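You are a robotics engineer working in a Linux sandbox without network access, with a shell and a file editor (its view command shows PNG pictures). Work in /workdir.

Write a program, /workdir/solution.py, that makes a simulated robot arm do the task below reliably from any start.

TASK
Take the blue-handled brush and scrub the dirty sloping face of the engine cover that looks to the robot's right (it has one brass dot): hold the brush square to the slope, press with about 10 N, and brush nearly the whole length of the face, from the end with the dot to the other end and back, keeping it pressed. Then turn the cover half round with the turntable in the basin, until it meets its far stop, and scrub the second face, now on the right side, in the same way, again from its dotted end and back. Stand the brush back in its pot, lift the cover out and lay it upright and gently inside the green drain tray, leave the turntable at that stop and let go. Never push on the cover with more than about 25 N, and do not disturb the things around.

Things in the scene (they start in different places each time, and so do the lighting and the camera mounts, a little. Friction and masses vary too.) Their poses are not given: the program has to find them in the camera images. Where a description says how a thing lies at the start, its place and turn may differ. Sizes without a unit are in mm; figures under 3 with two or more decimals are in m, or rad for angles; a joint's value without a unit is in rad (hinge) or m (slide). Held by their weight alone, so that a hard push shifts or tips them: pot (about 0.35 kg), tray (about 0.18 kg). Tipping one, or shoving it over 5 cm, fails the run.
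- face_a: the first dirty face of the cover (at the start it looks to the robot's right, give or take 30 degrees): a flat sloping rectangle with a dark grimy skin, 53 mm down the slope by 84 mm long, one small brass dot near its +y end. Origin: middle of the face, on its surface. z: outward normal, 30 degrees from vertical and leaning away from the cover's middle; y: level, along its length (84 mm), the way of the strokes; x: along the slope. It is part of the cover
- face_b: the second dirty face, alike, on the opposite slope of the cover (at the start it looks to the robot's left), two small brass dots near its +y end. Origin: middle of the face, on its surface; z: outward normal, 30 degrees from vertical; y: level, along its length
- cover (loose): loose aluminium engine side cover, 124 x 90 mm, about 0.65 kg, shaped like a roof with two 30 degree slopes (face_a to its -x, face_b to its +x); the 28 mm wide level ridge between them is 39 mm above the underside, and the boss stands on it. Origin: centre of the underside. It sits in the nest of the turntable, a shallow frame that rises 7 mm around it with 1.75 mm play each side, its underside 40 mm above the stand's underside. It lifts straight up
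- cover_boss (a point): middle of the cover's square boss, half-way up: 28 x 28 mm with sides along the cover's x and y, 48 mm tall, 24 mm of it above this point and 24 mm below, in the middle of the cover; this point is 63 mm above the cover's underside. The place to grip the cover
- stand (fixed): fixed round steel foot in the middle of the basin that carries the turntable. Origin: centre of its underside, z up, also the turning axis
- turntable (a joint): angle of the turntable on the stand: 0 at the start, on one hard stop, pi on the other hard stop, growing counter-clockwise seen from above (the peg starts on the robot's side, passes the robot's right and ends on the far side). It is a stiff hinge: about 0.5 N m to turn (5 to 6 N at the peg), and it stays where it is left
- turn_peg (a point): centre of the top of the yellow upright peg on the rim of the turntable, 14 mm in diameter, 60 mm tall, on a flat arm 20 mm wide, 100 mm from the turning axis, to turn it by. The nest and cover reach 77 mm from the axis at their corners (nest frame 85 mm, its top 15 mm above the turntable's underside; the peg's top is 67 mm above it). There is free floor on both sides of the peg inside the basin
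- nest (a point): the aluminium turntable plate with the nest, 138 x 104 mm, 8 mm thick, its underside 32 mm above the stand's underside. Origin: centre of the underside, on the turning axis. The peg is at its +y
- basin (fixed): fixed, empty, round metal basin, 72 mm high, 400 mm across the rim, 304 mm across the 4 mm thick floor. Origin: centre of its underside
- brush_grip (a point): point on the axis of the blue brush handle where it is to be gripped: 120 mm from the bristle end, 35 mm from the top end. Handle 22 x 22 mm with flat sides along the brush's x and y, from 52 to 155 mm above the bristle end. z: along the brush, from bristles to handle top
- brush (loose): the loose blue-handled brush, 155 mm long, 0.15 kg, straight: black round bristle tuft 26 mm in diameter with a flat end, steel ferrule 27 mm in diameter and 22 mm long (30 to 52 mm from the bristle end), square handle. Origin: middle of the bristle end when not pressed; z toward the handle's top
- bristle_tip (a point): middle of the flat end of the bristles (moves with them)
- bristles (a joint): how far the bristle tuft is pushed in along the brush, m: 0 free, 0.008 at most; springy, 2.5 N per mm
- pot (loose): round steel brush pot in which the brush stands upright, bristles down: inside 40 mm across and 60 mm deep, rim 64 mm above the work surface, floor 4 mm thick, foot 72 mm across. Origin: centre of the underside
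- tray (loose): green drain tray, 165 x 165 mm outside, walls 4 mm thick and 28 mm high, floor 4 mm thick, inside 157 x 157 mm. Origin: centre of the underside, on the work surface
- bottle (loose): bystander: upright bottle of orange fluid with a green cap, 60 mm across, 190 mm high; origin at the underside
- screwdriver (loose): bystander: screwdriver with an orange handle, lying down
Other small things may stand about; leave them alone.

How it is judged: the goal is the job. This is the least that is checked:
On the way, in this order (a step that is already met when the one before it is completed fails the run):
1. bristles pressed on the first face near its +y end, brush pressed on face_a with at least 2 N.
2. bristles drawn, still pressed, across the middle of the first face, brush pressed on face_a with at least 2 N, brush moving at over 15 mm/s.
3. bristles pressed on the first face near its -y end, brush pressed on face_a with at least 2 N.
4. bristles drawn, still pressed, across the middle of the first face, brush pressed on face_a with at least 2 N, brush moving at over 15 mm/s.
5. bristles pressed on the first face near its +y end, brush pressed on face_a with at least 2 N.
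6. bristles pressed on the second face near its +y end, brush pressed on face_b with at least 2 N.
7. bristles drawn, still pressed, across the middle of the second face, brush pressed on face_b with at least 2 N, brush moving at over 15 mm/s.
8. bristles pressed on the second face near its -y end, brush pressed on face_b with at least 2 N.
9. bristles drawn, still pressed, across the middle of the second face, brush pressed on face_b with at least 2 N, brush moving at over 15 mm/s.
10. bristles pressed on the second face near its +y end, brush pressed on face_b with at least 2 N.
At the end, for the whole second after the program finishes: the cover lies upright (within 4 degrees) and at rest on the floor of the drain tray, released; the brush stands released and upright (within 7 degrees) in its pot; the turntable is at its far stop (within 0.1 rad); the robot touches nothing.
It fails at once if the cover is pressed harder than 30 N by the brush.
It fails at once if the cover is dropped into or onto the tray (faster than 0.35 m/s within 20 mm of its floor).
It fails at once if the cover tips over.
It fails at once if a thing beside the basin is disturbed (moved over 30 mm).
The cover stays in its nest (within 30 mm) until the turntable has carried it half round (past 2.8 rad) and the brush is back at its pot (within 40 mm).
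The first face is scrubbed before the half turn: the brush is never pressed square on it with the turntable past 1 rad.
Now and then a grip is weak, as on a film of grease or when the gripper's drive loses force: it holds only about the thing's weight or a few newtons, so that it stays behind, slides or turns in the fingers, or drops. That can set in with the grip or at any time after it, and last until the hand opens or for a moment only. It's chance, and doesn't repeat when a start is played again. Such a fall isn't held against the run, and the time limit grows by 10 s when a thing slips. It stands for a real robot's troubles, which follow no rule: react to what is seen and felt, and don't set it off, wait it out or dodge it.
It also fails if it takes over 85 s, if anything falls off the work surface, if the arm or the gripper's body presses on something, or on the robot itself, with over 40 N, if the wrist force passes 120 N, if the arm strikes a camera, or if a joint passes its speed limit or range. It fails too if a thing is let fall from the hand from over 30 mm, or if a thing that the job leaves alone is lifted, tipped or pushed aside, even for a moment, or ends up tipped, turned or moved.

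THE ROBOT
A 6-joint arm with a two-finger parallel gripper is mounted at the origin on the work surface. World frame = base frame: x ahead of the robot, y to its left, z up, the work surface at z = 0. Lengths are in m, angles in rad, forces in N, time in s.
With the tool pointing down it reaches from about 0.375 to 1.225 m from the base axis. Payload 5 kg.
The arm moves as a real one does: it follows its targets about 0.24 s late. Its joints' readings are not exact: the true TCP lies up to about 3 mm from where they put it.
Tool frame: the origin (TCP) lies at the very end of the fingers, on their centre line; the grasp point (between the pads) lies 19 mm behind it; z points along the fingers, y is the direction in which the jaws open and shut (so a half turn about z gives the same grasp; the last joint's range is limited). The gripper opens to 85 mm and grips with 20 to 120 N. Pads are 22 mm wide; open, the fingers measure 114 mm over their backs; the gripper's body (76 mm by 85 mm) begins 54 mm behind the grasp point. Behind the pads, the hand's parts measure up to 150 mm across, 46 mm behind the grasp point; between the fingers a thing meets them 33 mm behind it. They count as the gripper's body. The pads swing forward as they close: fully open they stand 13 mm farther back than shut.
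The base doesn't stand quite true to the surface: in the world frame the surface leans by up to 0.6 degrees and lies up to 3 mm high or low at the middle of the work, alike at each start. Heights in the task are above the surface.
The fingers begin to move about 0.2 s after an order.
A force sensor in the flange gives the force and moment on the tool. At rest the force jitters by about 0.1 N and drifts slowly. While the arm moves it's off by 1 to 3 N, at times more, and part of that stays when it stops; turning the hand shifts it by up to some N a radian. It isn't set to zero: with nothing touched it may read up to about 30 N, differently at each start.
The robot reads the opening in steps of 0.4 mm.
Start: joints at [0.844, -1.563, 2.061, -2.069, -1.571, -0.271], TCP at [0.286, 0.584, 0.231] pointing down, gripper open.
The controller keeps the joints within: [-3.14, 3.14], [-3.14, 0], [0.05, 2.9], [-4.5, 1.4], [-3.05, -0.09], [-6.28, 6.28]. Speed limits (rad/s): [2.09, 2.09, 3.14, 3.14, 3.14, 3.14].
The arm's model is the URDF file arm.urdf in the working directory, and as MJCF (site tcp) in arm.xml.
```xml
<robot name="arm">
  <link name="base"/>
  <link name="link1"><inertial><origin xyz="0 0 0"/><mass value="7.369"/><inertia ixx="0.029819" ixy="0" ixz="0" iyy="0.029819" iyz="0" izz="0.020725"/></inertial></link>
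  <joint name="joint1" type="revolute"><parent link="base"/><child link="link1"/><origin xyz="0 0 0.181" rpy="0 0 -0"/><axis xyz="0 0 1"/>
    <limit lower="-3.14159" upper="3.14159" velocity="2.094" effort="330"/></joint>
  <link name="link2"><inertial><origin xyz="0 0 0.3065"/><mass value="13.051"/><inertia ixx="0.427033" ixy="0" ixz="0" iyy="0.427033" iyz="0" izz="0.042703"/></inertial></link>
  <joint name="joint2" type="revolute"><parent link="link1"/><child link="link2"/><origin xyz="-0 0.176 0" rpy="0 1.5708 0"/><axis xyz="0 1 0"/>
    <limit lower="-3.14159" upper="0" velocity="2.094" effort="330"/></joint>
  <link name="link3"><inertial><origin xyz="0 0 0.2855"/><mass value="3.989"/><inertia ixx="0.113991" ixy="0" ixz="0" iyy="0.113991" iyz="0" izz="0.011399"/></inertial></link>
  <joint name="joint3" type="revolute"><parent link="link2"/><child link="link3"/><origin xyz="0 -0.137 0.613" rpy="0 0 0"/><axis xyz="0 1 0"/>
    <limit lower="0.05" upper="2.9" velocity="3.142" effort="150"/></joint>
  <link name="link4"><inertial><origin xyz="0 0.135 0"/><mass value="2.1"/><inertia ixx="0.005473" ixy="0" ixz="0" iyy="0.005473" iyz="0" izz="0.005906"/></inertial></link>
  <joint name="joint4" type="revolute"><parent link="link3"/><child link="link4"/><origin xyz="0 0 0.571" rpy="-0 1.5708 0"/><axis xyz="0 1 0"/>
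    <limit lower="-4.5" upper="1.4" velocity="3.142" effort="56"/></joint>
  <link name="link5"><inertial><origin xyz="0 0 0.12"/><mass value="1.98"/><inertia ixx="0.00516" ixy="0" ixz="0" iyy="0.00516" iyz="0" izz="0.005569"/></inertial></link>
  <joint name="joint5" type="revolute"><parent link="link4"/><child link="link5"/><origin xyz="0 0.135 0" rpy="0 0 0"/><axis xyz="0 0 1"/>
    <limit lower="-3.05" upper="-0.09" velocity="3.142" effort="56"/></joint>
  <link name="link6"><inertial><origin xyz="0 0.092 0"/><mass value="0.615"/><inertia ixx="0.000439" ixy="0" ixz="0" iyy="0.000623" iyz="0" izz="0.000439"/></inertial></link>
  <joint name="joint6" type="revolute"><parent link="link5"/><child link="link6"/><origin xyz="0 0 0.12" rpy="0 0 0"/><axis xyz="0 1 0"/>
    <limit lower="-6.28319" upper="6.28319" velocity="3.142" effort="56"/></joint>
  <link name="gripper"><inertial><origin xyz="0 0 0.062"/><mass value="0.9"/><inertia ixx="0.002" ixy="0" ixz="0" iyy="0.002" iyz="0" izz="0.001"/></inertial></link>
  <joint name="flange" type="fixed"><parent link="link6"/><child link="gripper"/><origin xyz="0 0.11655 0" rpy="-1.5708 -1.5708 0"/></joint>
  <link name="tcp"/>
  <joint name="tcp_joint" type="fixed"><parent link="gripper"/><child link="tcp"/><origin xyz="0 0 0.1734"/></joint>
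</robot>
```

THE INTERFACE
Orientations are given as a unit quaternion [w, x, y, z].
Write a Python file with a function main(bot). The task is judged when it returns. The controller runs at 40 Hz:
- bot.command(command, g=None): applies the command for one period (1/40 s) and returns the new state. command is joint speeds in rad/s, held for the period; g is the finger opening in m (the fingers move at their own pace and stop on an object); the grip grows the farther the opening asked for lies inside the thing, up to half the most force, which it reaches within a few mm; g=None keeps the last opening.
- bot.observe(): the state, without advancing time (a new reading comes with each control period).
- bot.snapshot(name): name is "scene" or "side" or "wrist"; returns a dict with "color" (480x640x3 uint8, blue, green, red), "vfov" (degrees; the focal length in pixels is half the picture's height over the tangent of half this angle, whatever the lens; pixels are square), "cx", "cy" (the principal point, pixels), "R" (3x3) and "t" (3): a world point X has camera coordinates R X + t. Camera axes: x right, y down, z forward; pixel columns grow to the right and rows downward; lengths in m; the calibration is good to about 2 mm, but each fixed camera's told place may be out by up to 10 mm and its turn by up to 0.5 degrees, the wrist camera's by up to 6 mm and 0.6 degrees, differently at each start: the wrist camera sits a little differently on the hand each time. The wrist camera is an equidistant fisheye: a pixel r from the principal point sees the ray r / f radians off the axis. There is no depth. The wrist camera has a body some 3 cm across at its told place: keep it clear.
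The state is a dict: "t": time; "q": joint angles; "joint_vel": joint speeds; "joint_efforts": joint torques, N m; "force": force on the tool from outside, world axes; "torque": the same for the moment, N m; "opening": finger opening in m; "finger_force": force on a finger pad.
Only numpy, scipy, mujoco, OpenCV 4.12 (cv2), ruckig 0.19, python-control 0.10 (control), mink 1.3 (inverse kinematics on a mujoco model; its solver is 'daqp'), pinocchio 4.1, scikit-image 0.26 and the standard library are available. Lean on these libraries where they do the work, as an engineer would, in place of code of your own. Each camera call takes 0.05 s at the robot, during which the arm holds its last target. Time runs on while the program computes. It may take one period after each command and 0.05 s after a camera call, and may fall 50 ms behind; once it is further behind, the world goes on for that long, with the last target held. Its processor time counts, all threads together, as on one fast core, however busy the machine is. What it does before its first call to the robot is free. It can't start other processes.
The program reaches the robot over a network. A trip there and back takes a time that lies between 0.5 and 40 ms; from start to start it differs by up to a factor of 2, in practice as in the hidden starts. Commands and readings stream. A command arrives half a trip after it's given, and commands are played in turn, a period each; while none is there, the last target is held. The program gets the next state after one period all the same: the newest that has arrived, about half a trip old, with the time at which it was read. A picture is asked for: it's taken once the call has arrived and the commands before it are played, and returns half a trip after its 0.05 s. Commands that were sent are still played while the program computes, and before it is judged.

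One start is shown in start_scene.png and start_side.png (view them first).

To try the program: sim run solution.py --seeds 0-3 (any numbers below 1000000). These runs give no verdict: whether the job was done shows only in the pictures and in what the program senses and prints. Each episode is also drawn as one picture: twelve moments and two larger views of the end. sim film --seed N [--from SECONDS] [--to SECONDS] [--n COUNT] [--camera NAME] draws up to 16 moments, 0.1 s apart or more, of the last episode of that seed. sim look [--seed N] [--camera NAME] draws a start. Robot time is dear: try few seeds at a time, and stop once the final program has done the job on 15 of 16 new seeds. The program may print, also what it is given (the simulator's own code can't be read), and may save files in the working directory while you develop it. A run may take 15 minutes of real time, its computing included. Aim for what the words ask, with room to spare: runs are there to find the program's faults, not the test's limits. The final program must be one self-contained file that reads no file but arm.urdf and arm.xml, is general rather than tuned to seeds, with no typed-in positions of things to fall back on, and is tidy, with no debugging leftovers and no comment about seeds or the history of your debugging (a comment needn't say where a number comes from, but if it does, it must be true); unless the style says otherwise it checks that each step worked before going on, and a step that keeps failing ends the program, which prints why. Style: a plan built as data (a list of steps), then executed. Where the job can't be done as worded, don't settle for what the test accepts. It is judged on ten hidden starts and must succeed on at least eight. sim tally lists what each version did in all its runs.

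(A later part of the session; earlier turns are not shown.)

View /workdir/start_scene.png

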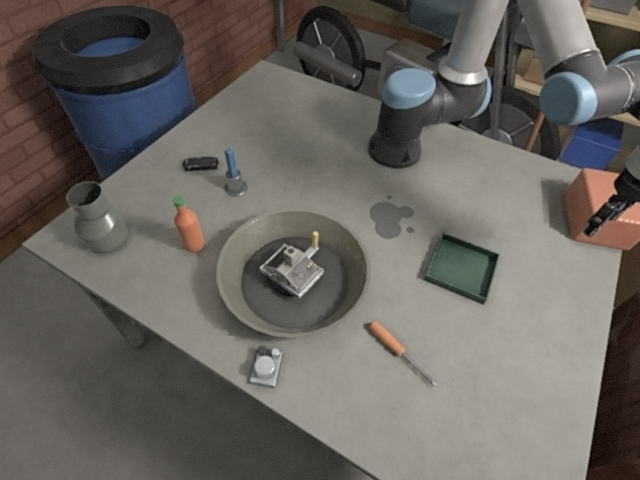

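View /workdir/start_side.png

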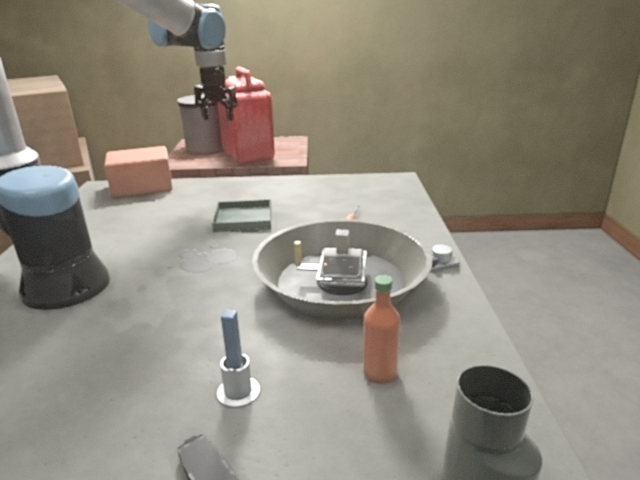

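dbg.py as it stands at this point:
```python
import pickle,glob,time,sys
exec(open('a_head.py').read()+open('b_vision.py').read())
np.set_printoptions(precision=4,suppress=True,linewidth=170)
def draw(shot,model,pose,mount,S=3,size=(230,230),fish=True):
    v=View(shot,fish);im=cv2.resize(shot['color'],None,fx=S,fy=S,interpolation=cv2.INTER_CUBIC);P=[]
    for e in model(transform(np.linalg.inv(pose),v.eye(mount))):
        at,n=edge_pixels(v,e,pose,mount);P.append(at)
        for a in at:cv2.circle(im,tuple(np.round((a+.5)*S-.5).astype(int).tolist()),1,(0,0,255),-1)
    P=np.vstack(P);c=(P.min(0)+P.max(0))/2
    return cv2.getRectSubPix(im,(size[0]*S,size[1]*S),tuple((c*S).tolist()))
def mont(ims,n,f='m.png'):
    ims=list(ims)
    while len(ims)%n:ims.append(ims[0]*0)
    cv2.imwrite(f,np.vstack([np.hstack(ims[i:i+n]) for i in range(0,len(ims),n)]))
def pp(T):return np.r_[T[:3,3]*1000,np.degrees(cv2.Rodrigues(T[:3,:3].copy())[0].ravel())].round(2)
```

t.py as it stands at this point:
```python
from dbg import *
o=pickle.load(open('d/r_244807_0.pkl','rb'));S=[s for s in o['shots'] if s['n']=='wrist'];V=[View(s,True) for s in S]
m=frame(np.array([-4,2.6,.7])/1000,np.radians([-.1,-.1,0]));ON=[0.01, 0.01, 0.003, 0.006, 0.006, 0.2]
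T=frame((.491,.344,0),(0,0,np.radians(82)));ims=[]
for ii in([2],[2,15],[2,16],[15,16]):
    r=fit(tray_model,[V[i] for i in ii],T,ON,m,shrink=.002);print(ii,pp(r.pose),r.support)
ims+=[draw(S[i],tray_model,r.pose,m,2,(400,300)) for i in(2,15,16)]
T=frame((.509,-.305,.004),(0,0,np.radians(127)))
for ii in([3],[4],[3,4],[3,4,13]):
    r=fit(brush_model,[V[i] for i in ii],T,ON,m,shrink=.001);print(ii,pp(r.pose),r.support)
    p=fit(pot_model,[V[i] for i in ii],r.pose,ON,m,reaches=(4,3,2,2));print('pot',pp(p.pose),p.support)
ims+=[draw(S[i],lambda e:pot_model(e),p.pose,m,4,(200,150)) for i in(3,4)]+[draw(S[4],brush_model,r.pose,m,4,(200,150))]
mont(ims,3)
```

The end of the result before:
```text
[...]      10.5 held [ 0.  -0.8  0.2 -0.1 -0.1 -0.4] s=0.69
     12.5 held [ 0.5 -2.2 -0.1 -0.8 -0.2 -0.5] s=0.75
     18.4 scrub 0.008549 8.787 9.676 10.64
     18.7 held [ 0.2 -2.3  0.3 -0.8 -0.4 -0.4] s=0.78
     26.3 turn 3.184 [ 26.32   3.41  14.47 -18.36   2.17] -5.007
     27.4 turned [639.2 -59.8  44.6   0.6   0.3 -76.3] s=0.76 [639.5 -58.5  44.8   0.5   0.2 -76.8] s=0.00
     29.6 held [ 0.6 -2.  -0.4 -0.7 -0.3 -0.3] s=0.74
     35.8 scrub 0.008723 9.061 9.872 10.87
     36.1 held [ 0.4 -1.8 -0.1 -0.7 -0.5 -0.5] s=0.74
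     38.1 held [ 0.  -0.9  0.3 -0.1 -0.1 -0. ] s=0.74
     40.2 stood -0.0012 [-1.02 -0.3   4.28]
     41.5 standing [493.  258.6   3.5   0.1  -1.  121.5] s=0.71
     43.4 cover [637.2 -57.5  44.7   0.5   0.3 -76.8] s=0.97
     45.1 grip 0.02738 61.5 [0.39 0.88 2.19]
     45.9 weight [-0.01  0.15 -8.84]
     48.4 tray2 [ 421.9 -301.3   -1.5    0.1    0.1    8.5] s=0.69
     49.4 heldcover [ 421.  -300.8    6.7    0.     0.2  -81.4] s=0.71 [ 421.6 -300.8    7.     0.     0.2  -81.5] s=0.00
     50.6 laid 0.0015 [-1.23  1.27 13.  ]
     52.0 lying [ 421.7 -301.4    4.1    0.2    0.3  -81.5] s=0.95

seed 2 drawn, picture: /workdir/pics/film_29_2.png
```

```bash
cd /workdir; cat > tr.py <<'E'
from dbg import *
exec(open('c_arm.py').read())
np.set_printoptions(precision=1)
o=pickle.load(open(f'd/r_{sys.argv[1]}.pkl','rb'));a,b,n=float(sys.argv[2]),float(sys.argv[3]),int(sys.argv[4])
class B:
    def observe(s):return o['log'][0][0]
A=Arm(B());f0=None
for st,c,g in o['log'][::n]:
    if a<st['t']<b:
        T=A.forward(st['q']);f=T[:3,:3].T@st['force'];tq=T[:3,:3].T@st['torque']*100
        if f0 is None:f0=f;t0=tq
        print('%.2f'%st['t'],T[:3,3]*1000,f-f0,tq-t0,'%.1f %.1f'%(st['finger_force'],st['opening']*1000))
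S=[s['color'] for s in o['shots'] if a-1<s['s']['t']<b+1]
if S:mont(S,min(3,len(S)))
E
python3 tr.py 240124_0 13.2 18.6 4; sim film --seed 4 --from 14 --to 19 --n 12 --camera side; python3 tr.py 278511_0 48.9 51 2 | cut -c1-70;python3 tr.py 240124_0 13.2 18.6 400
```

View /workdir/m.png

```text
13.36 [495.9 -14.3 160. ] [0. 0. 0.] [0. 0. 0.] 61.8 21.4
13.46 [495.9 -14.2 159.9] [0.1 0.1 0.1] [-1.  -1.   0.3] 61.8 21.4
13.56 [496.  -14.1 159.7] [ 0.1  0.2 -0. ] [-0.2  0.1 -0.3] 61.8 21.4
13.66 [496.2 -13.7 158.9] [ 0.2 -0.1 -0.3] [-0.9  0.8 -0. ] 61.8 21.4
13.76 [496.3 -13.3 158.1] [-0.2 -0.3 -1.6] [8.9 1.3 0.9] 61.9 21.4
13.86 [496.6 -12.9 157.4] [-0.2 -0.2 -3.6] [23.6  1.2 -0.1] 62.1 21.4
13.96 [496.9 -12.5 156.7] [ 0.8 -0.6 -5.3] [21.2 26.   0.3] 62.3 21.4
14.06 [497.1 -12.3 156.2] [ 0.9 -0.6 -6.3] [19.  32.5  0.9] 62.5 21.4
14.16 [497.3 -12.1 155.8] [ 1.1  0.1 -6.9] [ 8.1 35.5 -1. ] 62.7 21.4
14.26 [497.4 -11.9 155.4] [ 1.1 -0.2 -7.1] [10.2 35.6  0.4] 62.8 21.4
14.36 [497.4 -11.8 155.2] [ 0.9 -0.8 -8.1] [27.6 39.5 -0.4] 62.8 21.4
14.46 [497.5 -11.6 154.9] [ 1.  -1.  -8.9] [39.3 38.7 -0.8] 62.9 21.4
14.56 [497.5 -11.5 154.7] [ 1.3 -1.1 -9.3] [48.4 40.2 -0.4] 62.9 21.4
14.66 [497.6 -11.5 154.6] [ 1.2 -1.3 -9.7] [52.3 40.9  0.8] 63.0 21.4
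14.76 [497.8 -11.5 154.5] [  0.7  -1.7 -10. ] [70.2 27.9 -0.3] 63.0 21.4
14.86 [498.8 -11.9 154.4] [-0.  -1.9 -9.8] [69.7  1.9  2.2] 63.1 21.4
14.96 [500.8 -12.7 154.4] [-0.3 -2.2 -9.8] [68.5 -3.9  1.5] 63.1 21.4
15.06 [503.8 -14.  154.4] [-0.5 -2.1 -9.5] [66.1 -2.5  0.9] 63.1 21.4
15.16 [507.7 -15.6 154.4] [-0.7 -1.9 -8.7] [66.1 -2.5  1.6] 63.1 21.4
15.26 [512.4 -17.5 154.3] [-0.1 -1.4 -9.9] [65.7 -1.9 -0.2] 63.1 21.4
15.36 [517.6 -19.6 154.2] [-0.5 -1.4 -9.7] [66.2 -1.8  0.4] 63.1 21.4
15.46 [523.2 -21.9 154.2] [  0.2  -2.7 -10. ] [66.4 -2.7  2.3] 63.1 21.4
15.56 [528.9 -24.3 154.2] [-0.7 -1.9 -9.8] [64.7 -3.2  1.7] 63.1 21.4
15.66 [534.5 -26.6 154.1] [-0.7 -1.8 -9.7] [65.  -2.2  0.8] 63.1 21.4
15.76 [539.9 -28.8 154.1] [-0.1 -1.6 -9.5] [64.1 -0.8  0.3] 63.1 21.4
15.86 [544.8 -30.9 154.1] [ -0.5  -1.5 -10.2] [63.9 -2.5  1.4] 63.1 21.4
15.96 [549.  -32.6 154. ] [-0.1 -1.  -5. ] [41.5  3.5  0.5] 62.6 21.4
16.06 [552.2 -33.8 153.8] [-0.6 -1.  -4.4] [24.   6.7  0.1] 33.5 21.8
16.16 [554.6 -34.7 153.6] [-0.2 -0.7 -3.7] [23.2  4.7  0.7] 30.4 21.8
16.26 [556.1 -35.1 153.4] [-0.4 -0.7 -3.8] [23.8  4.3 -0.1] 30.3 21.8
16.36 [556.5 -35.1 153. ] [-0.5 -1.2 -3.8] [25.2  4.4  0.6] 30.2 21.8
16.46 [556.6 -34.9 152.7] [-0.5 -0.7 -3.9] [12.3  5.  -0.3] 30.3 21.8
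16.56 [556.1 -34.5 152.5] [-0.7  0.8 -4.1] [-30.    3.8   0.8] 30.1 21.8
16.66 [554.4 -33.7 152.2] [-0.4  1.3 -3.7] [-31.1   5.5   0.5] 30.0 21.8
16.76 [551.7 -32.3 151.9] [-0.1  1.5 -3.6] [-30.9   3.1   1.1] 29.9 21.8
16.86 [548.1 -30.6 151.6] [ 0.2  1.2 -3.7] [-30.7   4.    0.5] 29.8 21.8
16.96 [543.7 -28.6 151.3] [ 0.2  0.8 -4.4] [-29.3   5.5  -0.2] 29.7 21.8
17.06 [538.7 -26.3 151. ] [ 0.2  1.2 -3.6] [-27.7   4.9   0.6] 29.6 21.8
17.16 [533.3 -23.9 150.7] [ 0.1  0.6 -4. ] [-28.6   4.3   0.5] 29.6 21.8
17.26 [527.6 -21.4 150.4] [-0.4  1.4 -3.9] [-27.7   4.8   0.2] 29.5 21.8
17.36 [522.  -18.8 150.1] [ 0.4  0.9 -3.9] [-27.1   4.3  -1.3] 29.4 21.8
17.46 [516.6 -16.4 149.8] [-1.   1.6 -3.8] [-25.5   5.5   0.1] 29.3 21.8
17.56 [511.7 -14.1 149.5] [ 0.7  0.7 -3.7] [-25.2   5.    1. ] 29.2 21.8
17.66 [507.3 -12.1 149.2] [-0.   1.6 -3.7] [-24.9   5.1   0.2] 29.1 21.8
17.76 [503.8 -10.5 148.9] [ 0.2  1.6 -3.7] [-24.3   4.3  -1.1] 29.0 21.8
17.86 [501.2  -9.2 148.6] [-0.1  0.8 -3.9] [-23.9   5.2   0.1] 28.9 21.8
17.96 [499.7  -8.3 148.3] [ 0.1  0.9 -3.4] [-23.3   4.2  -0.3] 28.7 21.8
18.06 [499.2  -7.9 148. ] [ 0.   1.1 -4.7] [-30.1   4.7   0.3] 64.3 21.4
18.16 [499.1  -7.7 147.7] [ 0.   1.2 -4.9] [-35.6  10.1   0.4] 64.4 21.4
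18.26 [499.2  -7.6 147.4] [-0.1  1.3 -5.7] [-30.7  10.   -0.1] 64.4 21.4
18.36 [498.4  -8.6 149.3] [-1.2  1.2  2. ] [-12.7   4.9  -1.1] 64.1 21.4
18.46 [495.4 -14.7 160.7] [-0.1 -1.1  0.2] [ 1.5 -0.7  0.1] 64.0 21.4
picture: /workdir/pics/part_0_4.png
48.94 [462.  448.   86.1] [0. 0. 0.] [0. 0. 0.] 59.4 27.4
48.99 [462. 448.  86.] [-0.  -0.2 -0.1] [ 0.  -0.5  0.9] 59.4 27.4
49.04 [462. 448.  86.] [ 0.  -0.2 -0.2] [-0.4 -0.7  0.1] 59.4 27.4
49.09 [462.  448.1  85.8] [-0.1 -0.  -0.3] [-0.4 -2.  -0.1] 59.4 27.4
49.14 [462.  448.1  85.2] [-0.   0.  -0.2] [-1.6  0.8 -0.6] 59.4 27.4
49.19 [462.  448.2  83.9] [ 0.   0.3 -0.4] [-0.8 -0.7  0.4] 59.4 27.4
49.24 [462.  448.4  81.8] [ 0.  -0.8 -0.4] [-0.7 -1.3 -0.3] 59.4 27.4
49.29 [462.  448.5  79. ] [ 0.3 -0.3  0. ] [-1.  -0.7  0.9] 59.4 27.4
49.34 [462.  448.7  75.5] [ 0.4  0.6 -0.2] [-1.2 -0.1  0.9] 59.4 27.4
49.39 [461.8 448.9  71.7] [ 0.1 -0.  -0. ] [-1.4 -0.1  0.7] 59.4 27.4
49.44 [461.8 449.1  67.8] [-0.1  0.  -0.8] [-0.3  0.1  0.4] 59.4 27.4
49.49 [461.7 449.3  64. ] [-0.7  0.3  0. ] [ 0.1 -0.4 -0.7] 59.4 27.4
49.54 [461.6 449.5  60.6] [-0.8 -0.1  1.3] [ 0.2 -0.1 -0.4] 59.4 27.4
49.59 [461.5 449.6  58. ] [-0.6 -0.6  0.4] [ 0.6  1.  -1.1] 59.4 27.4
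49.64 [461.4 449.7  56.1] [ -2.8   4.2 -18.2] [-30.  -35.2  -5.8] 61.9
49.69 [462.2 450.2  55.9] [ -4.4   2.6 -25.5] [  40.7 -124.5  -20. ] 6
49.74 [462.7 450.5  55.8] [ -4.8   3.4 -28.9] [  41.9 -150.   -20.1] 6
49.79 [462.9 450.7  55.7] [ -5.    4.  -30.3] [  46.1 -162.1  -20. ] 6
49.84 [462.9 450.7  55.7] [ -5.2   3.8 -30.9] [  45.8 -168.7  -20.8] 6
49.89 [463.  450.8  55.7] [ -5.3   3.8 -31.5] [  47.1 -171.5  -20.8] 6
49.94 [463.  450.8  55.7] [ -5.1   3.9 -31.9] [  46.4 -174.   -21.9] 6
50.07 [463.1 450.8  55.7] [ -5.5   4.1 -31.9] [  46.3 -176.   -21.7] 6
50.12 [463.1 450.9  55.7] [ -5.7   4.2 -32.9] [  42.1 -181.4  -22.4] 6
50.17 [463.1 450.9  55.6] [ -6.    4.4 -35.3] [  45.9 -190.2  -21. ] 6
50.22 [463.2 450.9  55.6] [ -6.3   4.5 -37.7] [  52.6 -200.8  -21.2] 6
50.27 [463.4 451.   55.6] [ -6.6   4.2 -40.2] [  59.6 -216.3  -20.8] 6
50.32 [463.4 451.1  55.6] [ -6.7   4.1 -40.6] [  66.1 -221.   -19.6] 6
50.37 [463.5 451.1  55.6] [ -6.8   4.  -41.1] [  65.  -224.1  -19.3] 6
50.42 [463.5 451.1  55.6] [ -6.8   4.  -41.4] [  65.  -224.3  -18.2] 6
50.47 [463.5 451.1  55.6] [ -6.7   4.2 -41. ] [  64.7 -224.9  -19.4] 6
50.52 [463.5 451.1  55.6] [ -6.7   3.8 -41.1] [  65.1 -226.9  -17.8] 6
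50.57 [463.5 451.1  55.6] [ -6.7   3.9 -41.4] [  64.2 -228.8  -17.3] 6
50.62 [463.5 451.2  55.6] [ -0.1  -4.1 -19. ] [187.5 -42.7 -14.2] 21.8
50.67 [462.6 450.5  54.4] [-0.2 -0.1 -4.3] [-4.2 -8.1 -0.1] 0.0 34.5
50.72 [462.  450.2  53.8] [-0.1 -0.3 -4.3] [-2.4 -5.6  0.5] 0.0 42.0
50.77 [461.8 450.1  53.5] [-0.2 -0.  -4.3] [-1.9 -3.4 -0.4] 0.0 49.1
50.82 [461.8 450.1  53.5] [-0.2 -0.  -4.6] [-2.5 -2.4 -0.9] 0.0 56.6
50.87 [461.8 450.1  53.5] [-0.1 -0.3 -4.6] [-1.3 -1.2  0.1] 0.0 60.0
50.92 [461.8 450.   53.4] [-0.3 -0.3 -4.6] [-2.4 -1.6 -0.7] 0.0 60.0
50.97 [461.8 450.1  53.4] [-0.3 -0.2 -4.3] [-1.3 -1.8 -0.3] 0.0 60.0
```

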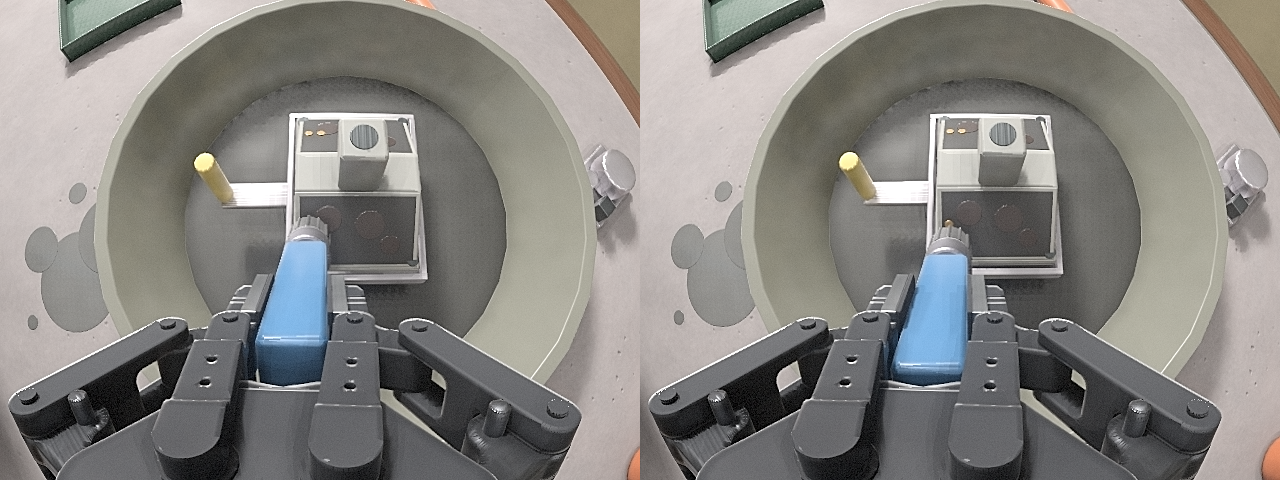

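```bash
cd /workdir; cat > t.py <<'E'
from dbg import *
import re
ON=[0.01, 0.01, 0.005, 0.004, 0.004, 0.2]
def nums(t,k):
    l=[x for x in t if x.split()[1]==k][0];return [np.array(b.split(),float) for b in re.findall(r'\[([^\]]*)\]',l)]
F=lambda v:frame(v[:3]/1000,np.radians(v[3:]))
for f in sorted(glob.glob('d/r_*_0.pkl')):
    o=pickle.load(open(f,'rb'));t=o['txt']
    L=o['log'];ff=np.array([(s['t'],s['finger_force'],s['opening']) for s,c,g in L]);g0=np.array([g==0 for s,c,g in L]);k=np.convolve(g0,np.ones(30))[:len(g0)]>29.5
    if not any('tray2' in x for x in t):continue
    S=[s for s in o['shots'] if s['n']=='wrist'];m=F(nums(t,'turntable')[1]);T=F(nums(t,'tray')[0]);z=nums(t,'lying')[0][2]-4
    V=[View(S[i],True) for i in(2,-3,-1)];out=[]
    for ch,sg,w in(('green',1,.161),('grey',-1,.162)):
        mod=lambda e:[silhouette(rectangle(w,w),TRAY_HEIGHT,e,ch,.006)._replace(sign=sg)]
        for vs,sh in((V[:2],.002),(V[1:2],0),(V[:1],0)):
            r=fit(mod,vs,T,ON,m,shrink=sh,reaches=(6,4,3,2,2));out+=[r.pose[2,3]*1000-z,r.support]
    print(f,round(z,1),np.array(out).round(1),ff[k,1].min().round(1),ff[k,1].max().round(1))
E
python3 t.py; python3 tr.py 278462_0 29.4 35.2 4 | cut -c1-60
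```

```text
d/r_259607_0.pkl 0.7 [-3.6  0.8 -1.   0.7  0.3  1.  -4.7  0.8 -2.1  0.7 -1.   0.8] 59.3 63.7
d/r_277623_0.pkl 0.1 [ -2.5   0.7  -5.7   0.7  -7.9   1.   -2.    0.8  -6.8   0.6 -11.1   1. ] 60.0 63.7
d/r_278462_0.pkl 4.3 [ -3.    0.7  -6.    0.7  -9.8   0.8  -2.7   0.8  -7.3   0.8 -12.6   0.9] 59.5 64.0
d/r_278511_0.pkl 4.4 [-1.1  0.8 -5.5  0.7 -1.1  1.  -7.8  0.7 -6.6  0.8 -4.1  0.8] 59.2 64.3
d/r_288707_0.pkl 6.2 [-6.4  0.7 -6.2  0.6 -1.5  1.  -6.3  0.7 -7.3  0.8 -4.7  0.8] 59.6 64.1
d/r_290080_0.pkl -3.4 [ -3.8   0.8  -1.4   0.7  -0.4   1.    2.3   0.6  -2.6   0.7 -11.9   0.9] 59.5 63.6
d/r_305771_0.pkl -3.3 [ -3.4   0.8  -2.5   0.6  -0.2   1.    2.1   0.6  -3.6   0.6 -12.    0.8] 60.1 64.0
29.47 [604.8 -35.2 165.8] [0. 0. 0.] [0. 0. 0.] 62.5 21.4
29.57 [604.8 -35.2 165.7] [-0.1  0.2 -0.1] [-0.5  1.   0. ] 
29.67 [604.8 -35.1 165.5] [-0.2 -0.  -0.2] [0.5 0.7 0.2] 62.
29.77 [604.7 -34.7 164.8] [-0.   0.1  0.2] [0.2 0.3 0.4] 62.
29.87 [604.6 -34.2 163.9] [-0.4 -0.2 -0.5] [ 0.7 -0.   0.7] 
29.97 [604.4 -33.7 163.1] [-0.  -0.1 -0.3] [ 0.3  0.3 -0.7] 
30.07 [604.3 -33.2 162.3] [ 0.3 -0.1 -0.5] [ 0.2 -0.5  1.2] 
30.17 [604.2 -32.8 161.4] [ 0.1 -0.2 -0.7] [0.3 0.1 0.1] 62.
30.27 [604.1 -32.3 160.6] [-0.2  0.  -0.2] [-0.7 -0.1  0.2] 
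30.37 [604.  -31.8 159.8] [ 0.1 -0.  -0.5] [0.7 0.2 0.1] 62.
30.47 [603.9 -31.3 159. ] [ 0.2  0.  -0.5] [-0.6  0.6  0.9] 
30.57 [603.8 -30.8 158.1] [-0.5  0.3 -0.3] [0.4 1.3 1.1] 62.
30.67 [603.7 -30.4 157.3] [ 0.3 -0.  -2.5] [18.   9.2 -0.1] 
30.77 [603.7 -30.1 156.7] [ 0.1 -0.3 -4.1] [31.3 14.2 -1.5] 
30.87 [603.7 -29.7 156.1] [ 0.8 -0.6 -5.7] [34.6 22.9 -0.4] 
30.97 [603.8 -29.4 155.5] [ 0.8 -0.6 -7.1] [30.9 31.5  0.6] 
31.07 [603.7 -29.2 155.2] [ 0.9 -0.5 -8. ] [25.8 39.5  0.7] 
31.17 [603.8 -29.1 155. ] [ 1.1 -0.1 -8.7] [22.9 44.6  0.4] 
31.27 [603.8 -29.  154.8] [ 1.1 -0.2 -8.9] [16.7 48.5  1.4] 
31.37 [603.8 -28.9 154.6] [ 1.2  0.1 -9.4] [16.3 49.8  0.9] 
31.47 [603.8 -28.8 154.5] [ 1.1  0.1 -9.4] [ 8.2 52.9  1. ] 
31.57 [603.5 -29.  154.5] [ 0.8  2.5 -9.7] [-62.9  40.3  -0.
31.67 [602.2 -29.2 154.5] [ 1.2  2.2 -8.1] [-55.8  34.4   0.
31.77 [599.8 -29.7 154.4] [ 0.7  2.1 -7. ] [-51.9  22.9  -0.
31.87 [596.3 -30.5 154.2] [-0.4  1.6 -7.2] [-53.6   1.2   0.
31.97 [591.9 -31.4 154.1] [ 0.1  2.3 -6.5] [-57.5   0.6   0.
32.07 [587.  -32.6 153.9] [-0.2  2.3 -7.6] [-58.8  -0.7  -0.
32.17 [581.4 -33.8 153.8] [-0.3  1.8 -7.9] [-61.9   1.3   0.
32.27 [575.5 -35.2 153.6] [-0.3  2.6 -9. ] [-65.1   1.5  -0.
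32.37 [569.4 -36.6 153.5] [-0.2  2.4 -9.3] [-68.5   0.7  -1.
32.47 [563.6 -38.  153.4] [-0.1  2.  -9. ] [-70.6   1.    0.
32.57 [558.  -39.3 153.4] [ 0.1  2.6 -8.6] [-70.9  -0.5   0.
32.67 [553.1 -40.4 153.3] [ 1.   2.2 -9.7] [-71.9   0.5  -0.
32.77 [548.8 -41.4 153.2] [ -0.9   2.7 -10.8] [-74.    0.4  
32.87 [545.6 -42.2 153.2] [-0.5  2.6 -9.8] [-75.5   1.4   0.
32.97 [543.3 -42.7 153.1] [ -0.3   2.3 -10.2] [-74.2  -0.   
33.07 [542.2 -43.  153.2] [ 0.2  2.1 -9.9] [-76.1  -1.9   0.
33.17 [541.8 -43.1 153.2] [  0.    2.6 -10.1] [-77.8   0.8  
33.27 [541.9 -43.  153.2] [ 0.1  1.2 -9.9] [-29.8   6.5  -0.
33.37 [542.7 -42.8 153. ] [  0.1  -2.2 -10.5] [93.1 -2.6  0.
33.47 [544.7 -42.2 153. ] [  0.1  -2.2 -10.6] [93.4 -2.   0.
33.57 [547.9 -41.5 153. ] [  0.3  -2.1 -10.7] [92.5 -3.3  0.
33.67 [552.  -40.6 153. ] [  0.1  -2.2 -10. ] [92.  -3.8  1.
33.77 [556.9 -39.4 153.1] [ -0.4  -2.5 -10.4] [88.7 -4.   0.
33.87 [562.3 -38.1 153.1] [ -0.2  -1.7 -10.3] [87.2 -4.  -0.
33.97 [568.2 -36.7 153.2] [  0.1  -2.1 -10.2] [85.1 -3.3  0.
34.07 [574.2 -35.3 153.2] [-0.3 -2.4 -9.6] [82.7 -2.7  0.1] 
34.17 [580.2 -33.9 153.2] [  0.2  -2.1 -10.1] [81.4 -2.3  1.
34.27 [585.8 -32.5 153.2] [ 0.1 -2.1 -9.5] [79.8 -2.3  0.9] 
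34.37 [591.  -31.3 153.2] [-0.5 -2.1 -9.1] [78.7 -4.1  1.6] 
34.47 [595.4 -30.2 153.2] [-0.  -1.5 -9.8] [77.7 -2.2  1.3] 
34.57 [598.9 -29.3 153.2] [-0.  -1.8 -9.3] [78.1 -2.1  1.4] 
34.67 [601.5 -28.7 153.2] [-0.2 -1.7 -9.1] [78.1 -1.6  0.4] 
34.77 [602.9 -28.3 153.1] [-0.  -1.8 -9.5] [76.6 -2.3 -0.1] 
34.87 [603.3 -28.2 153.1] [-0.1 -2.3 -9.4] [82.1 -2.8  2.4] 
34.97 [603.5 -28.2 153.1] [-0.1 -1.9 -9.7] [82.9 -2.8  0.2] 
35.07 [603.5 -28.2 153.1] [-0.1 -1.9 -9.4] [75.7 -5.2 -0. ] 
35.17 [603.6 -30.3 156.9] [ 0.1 -0.4  3.7] [-0.6  4.6  1.3]
```

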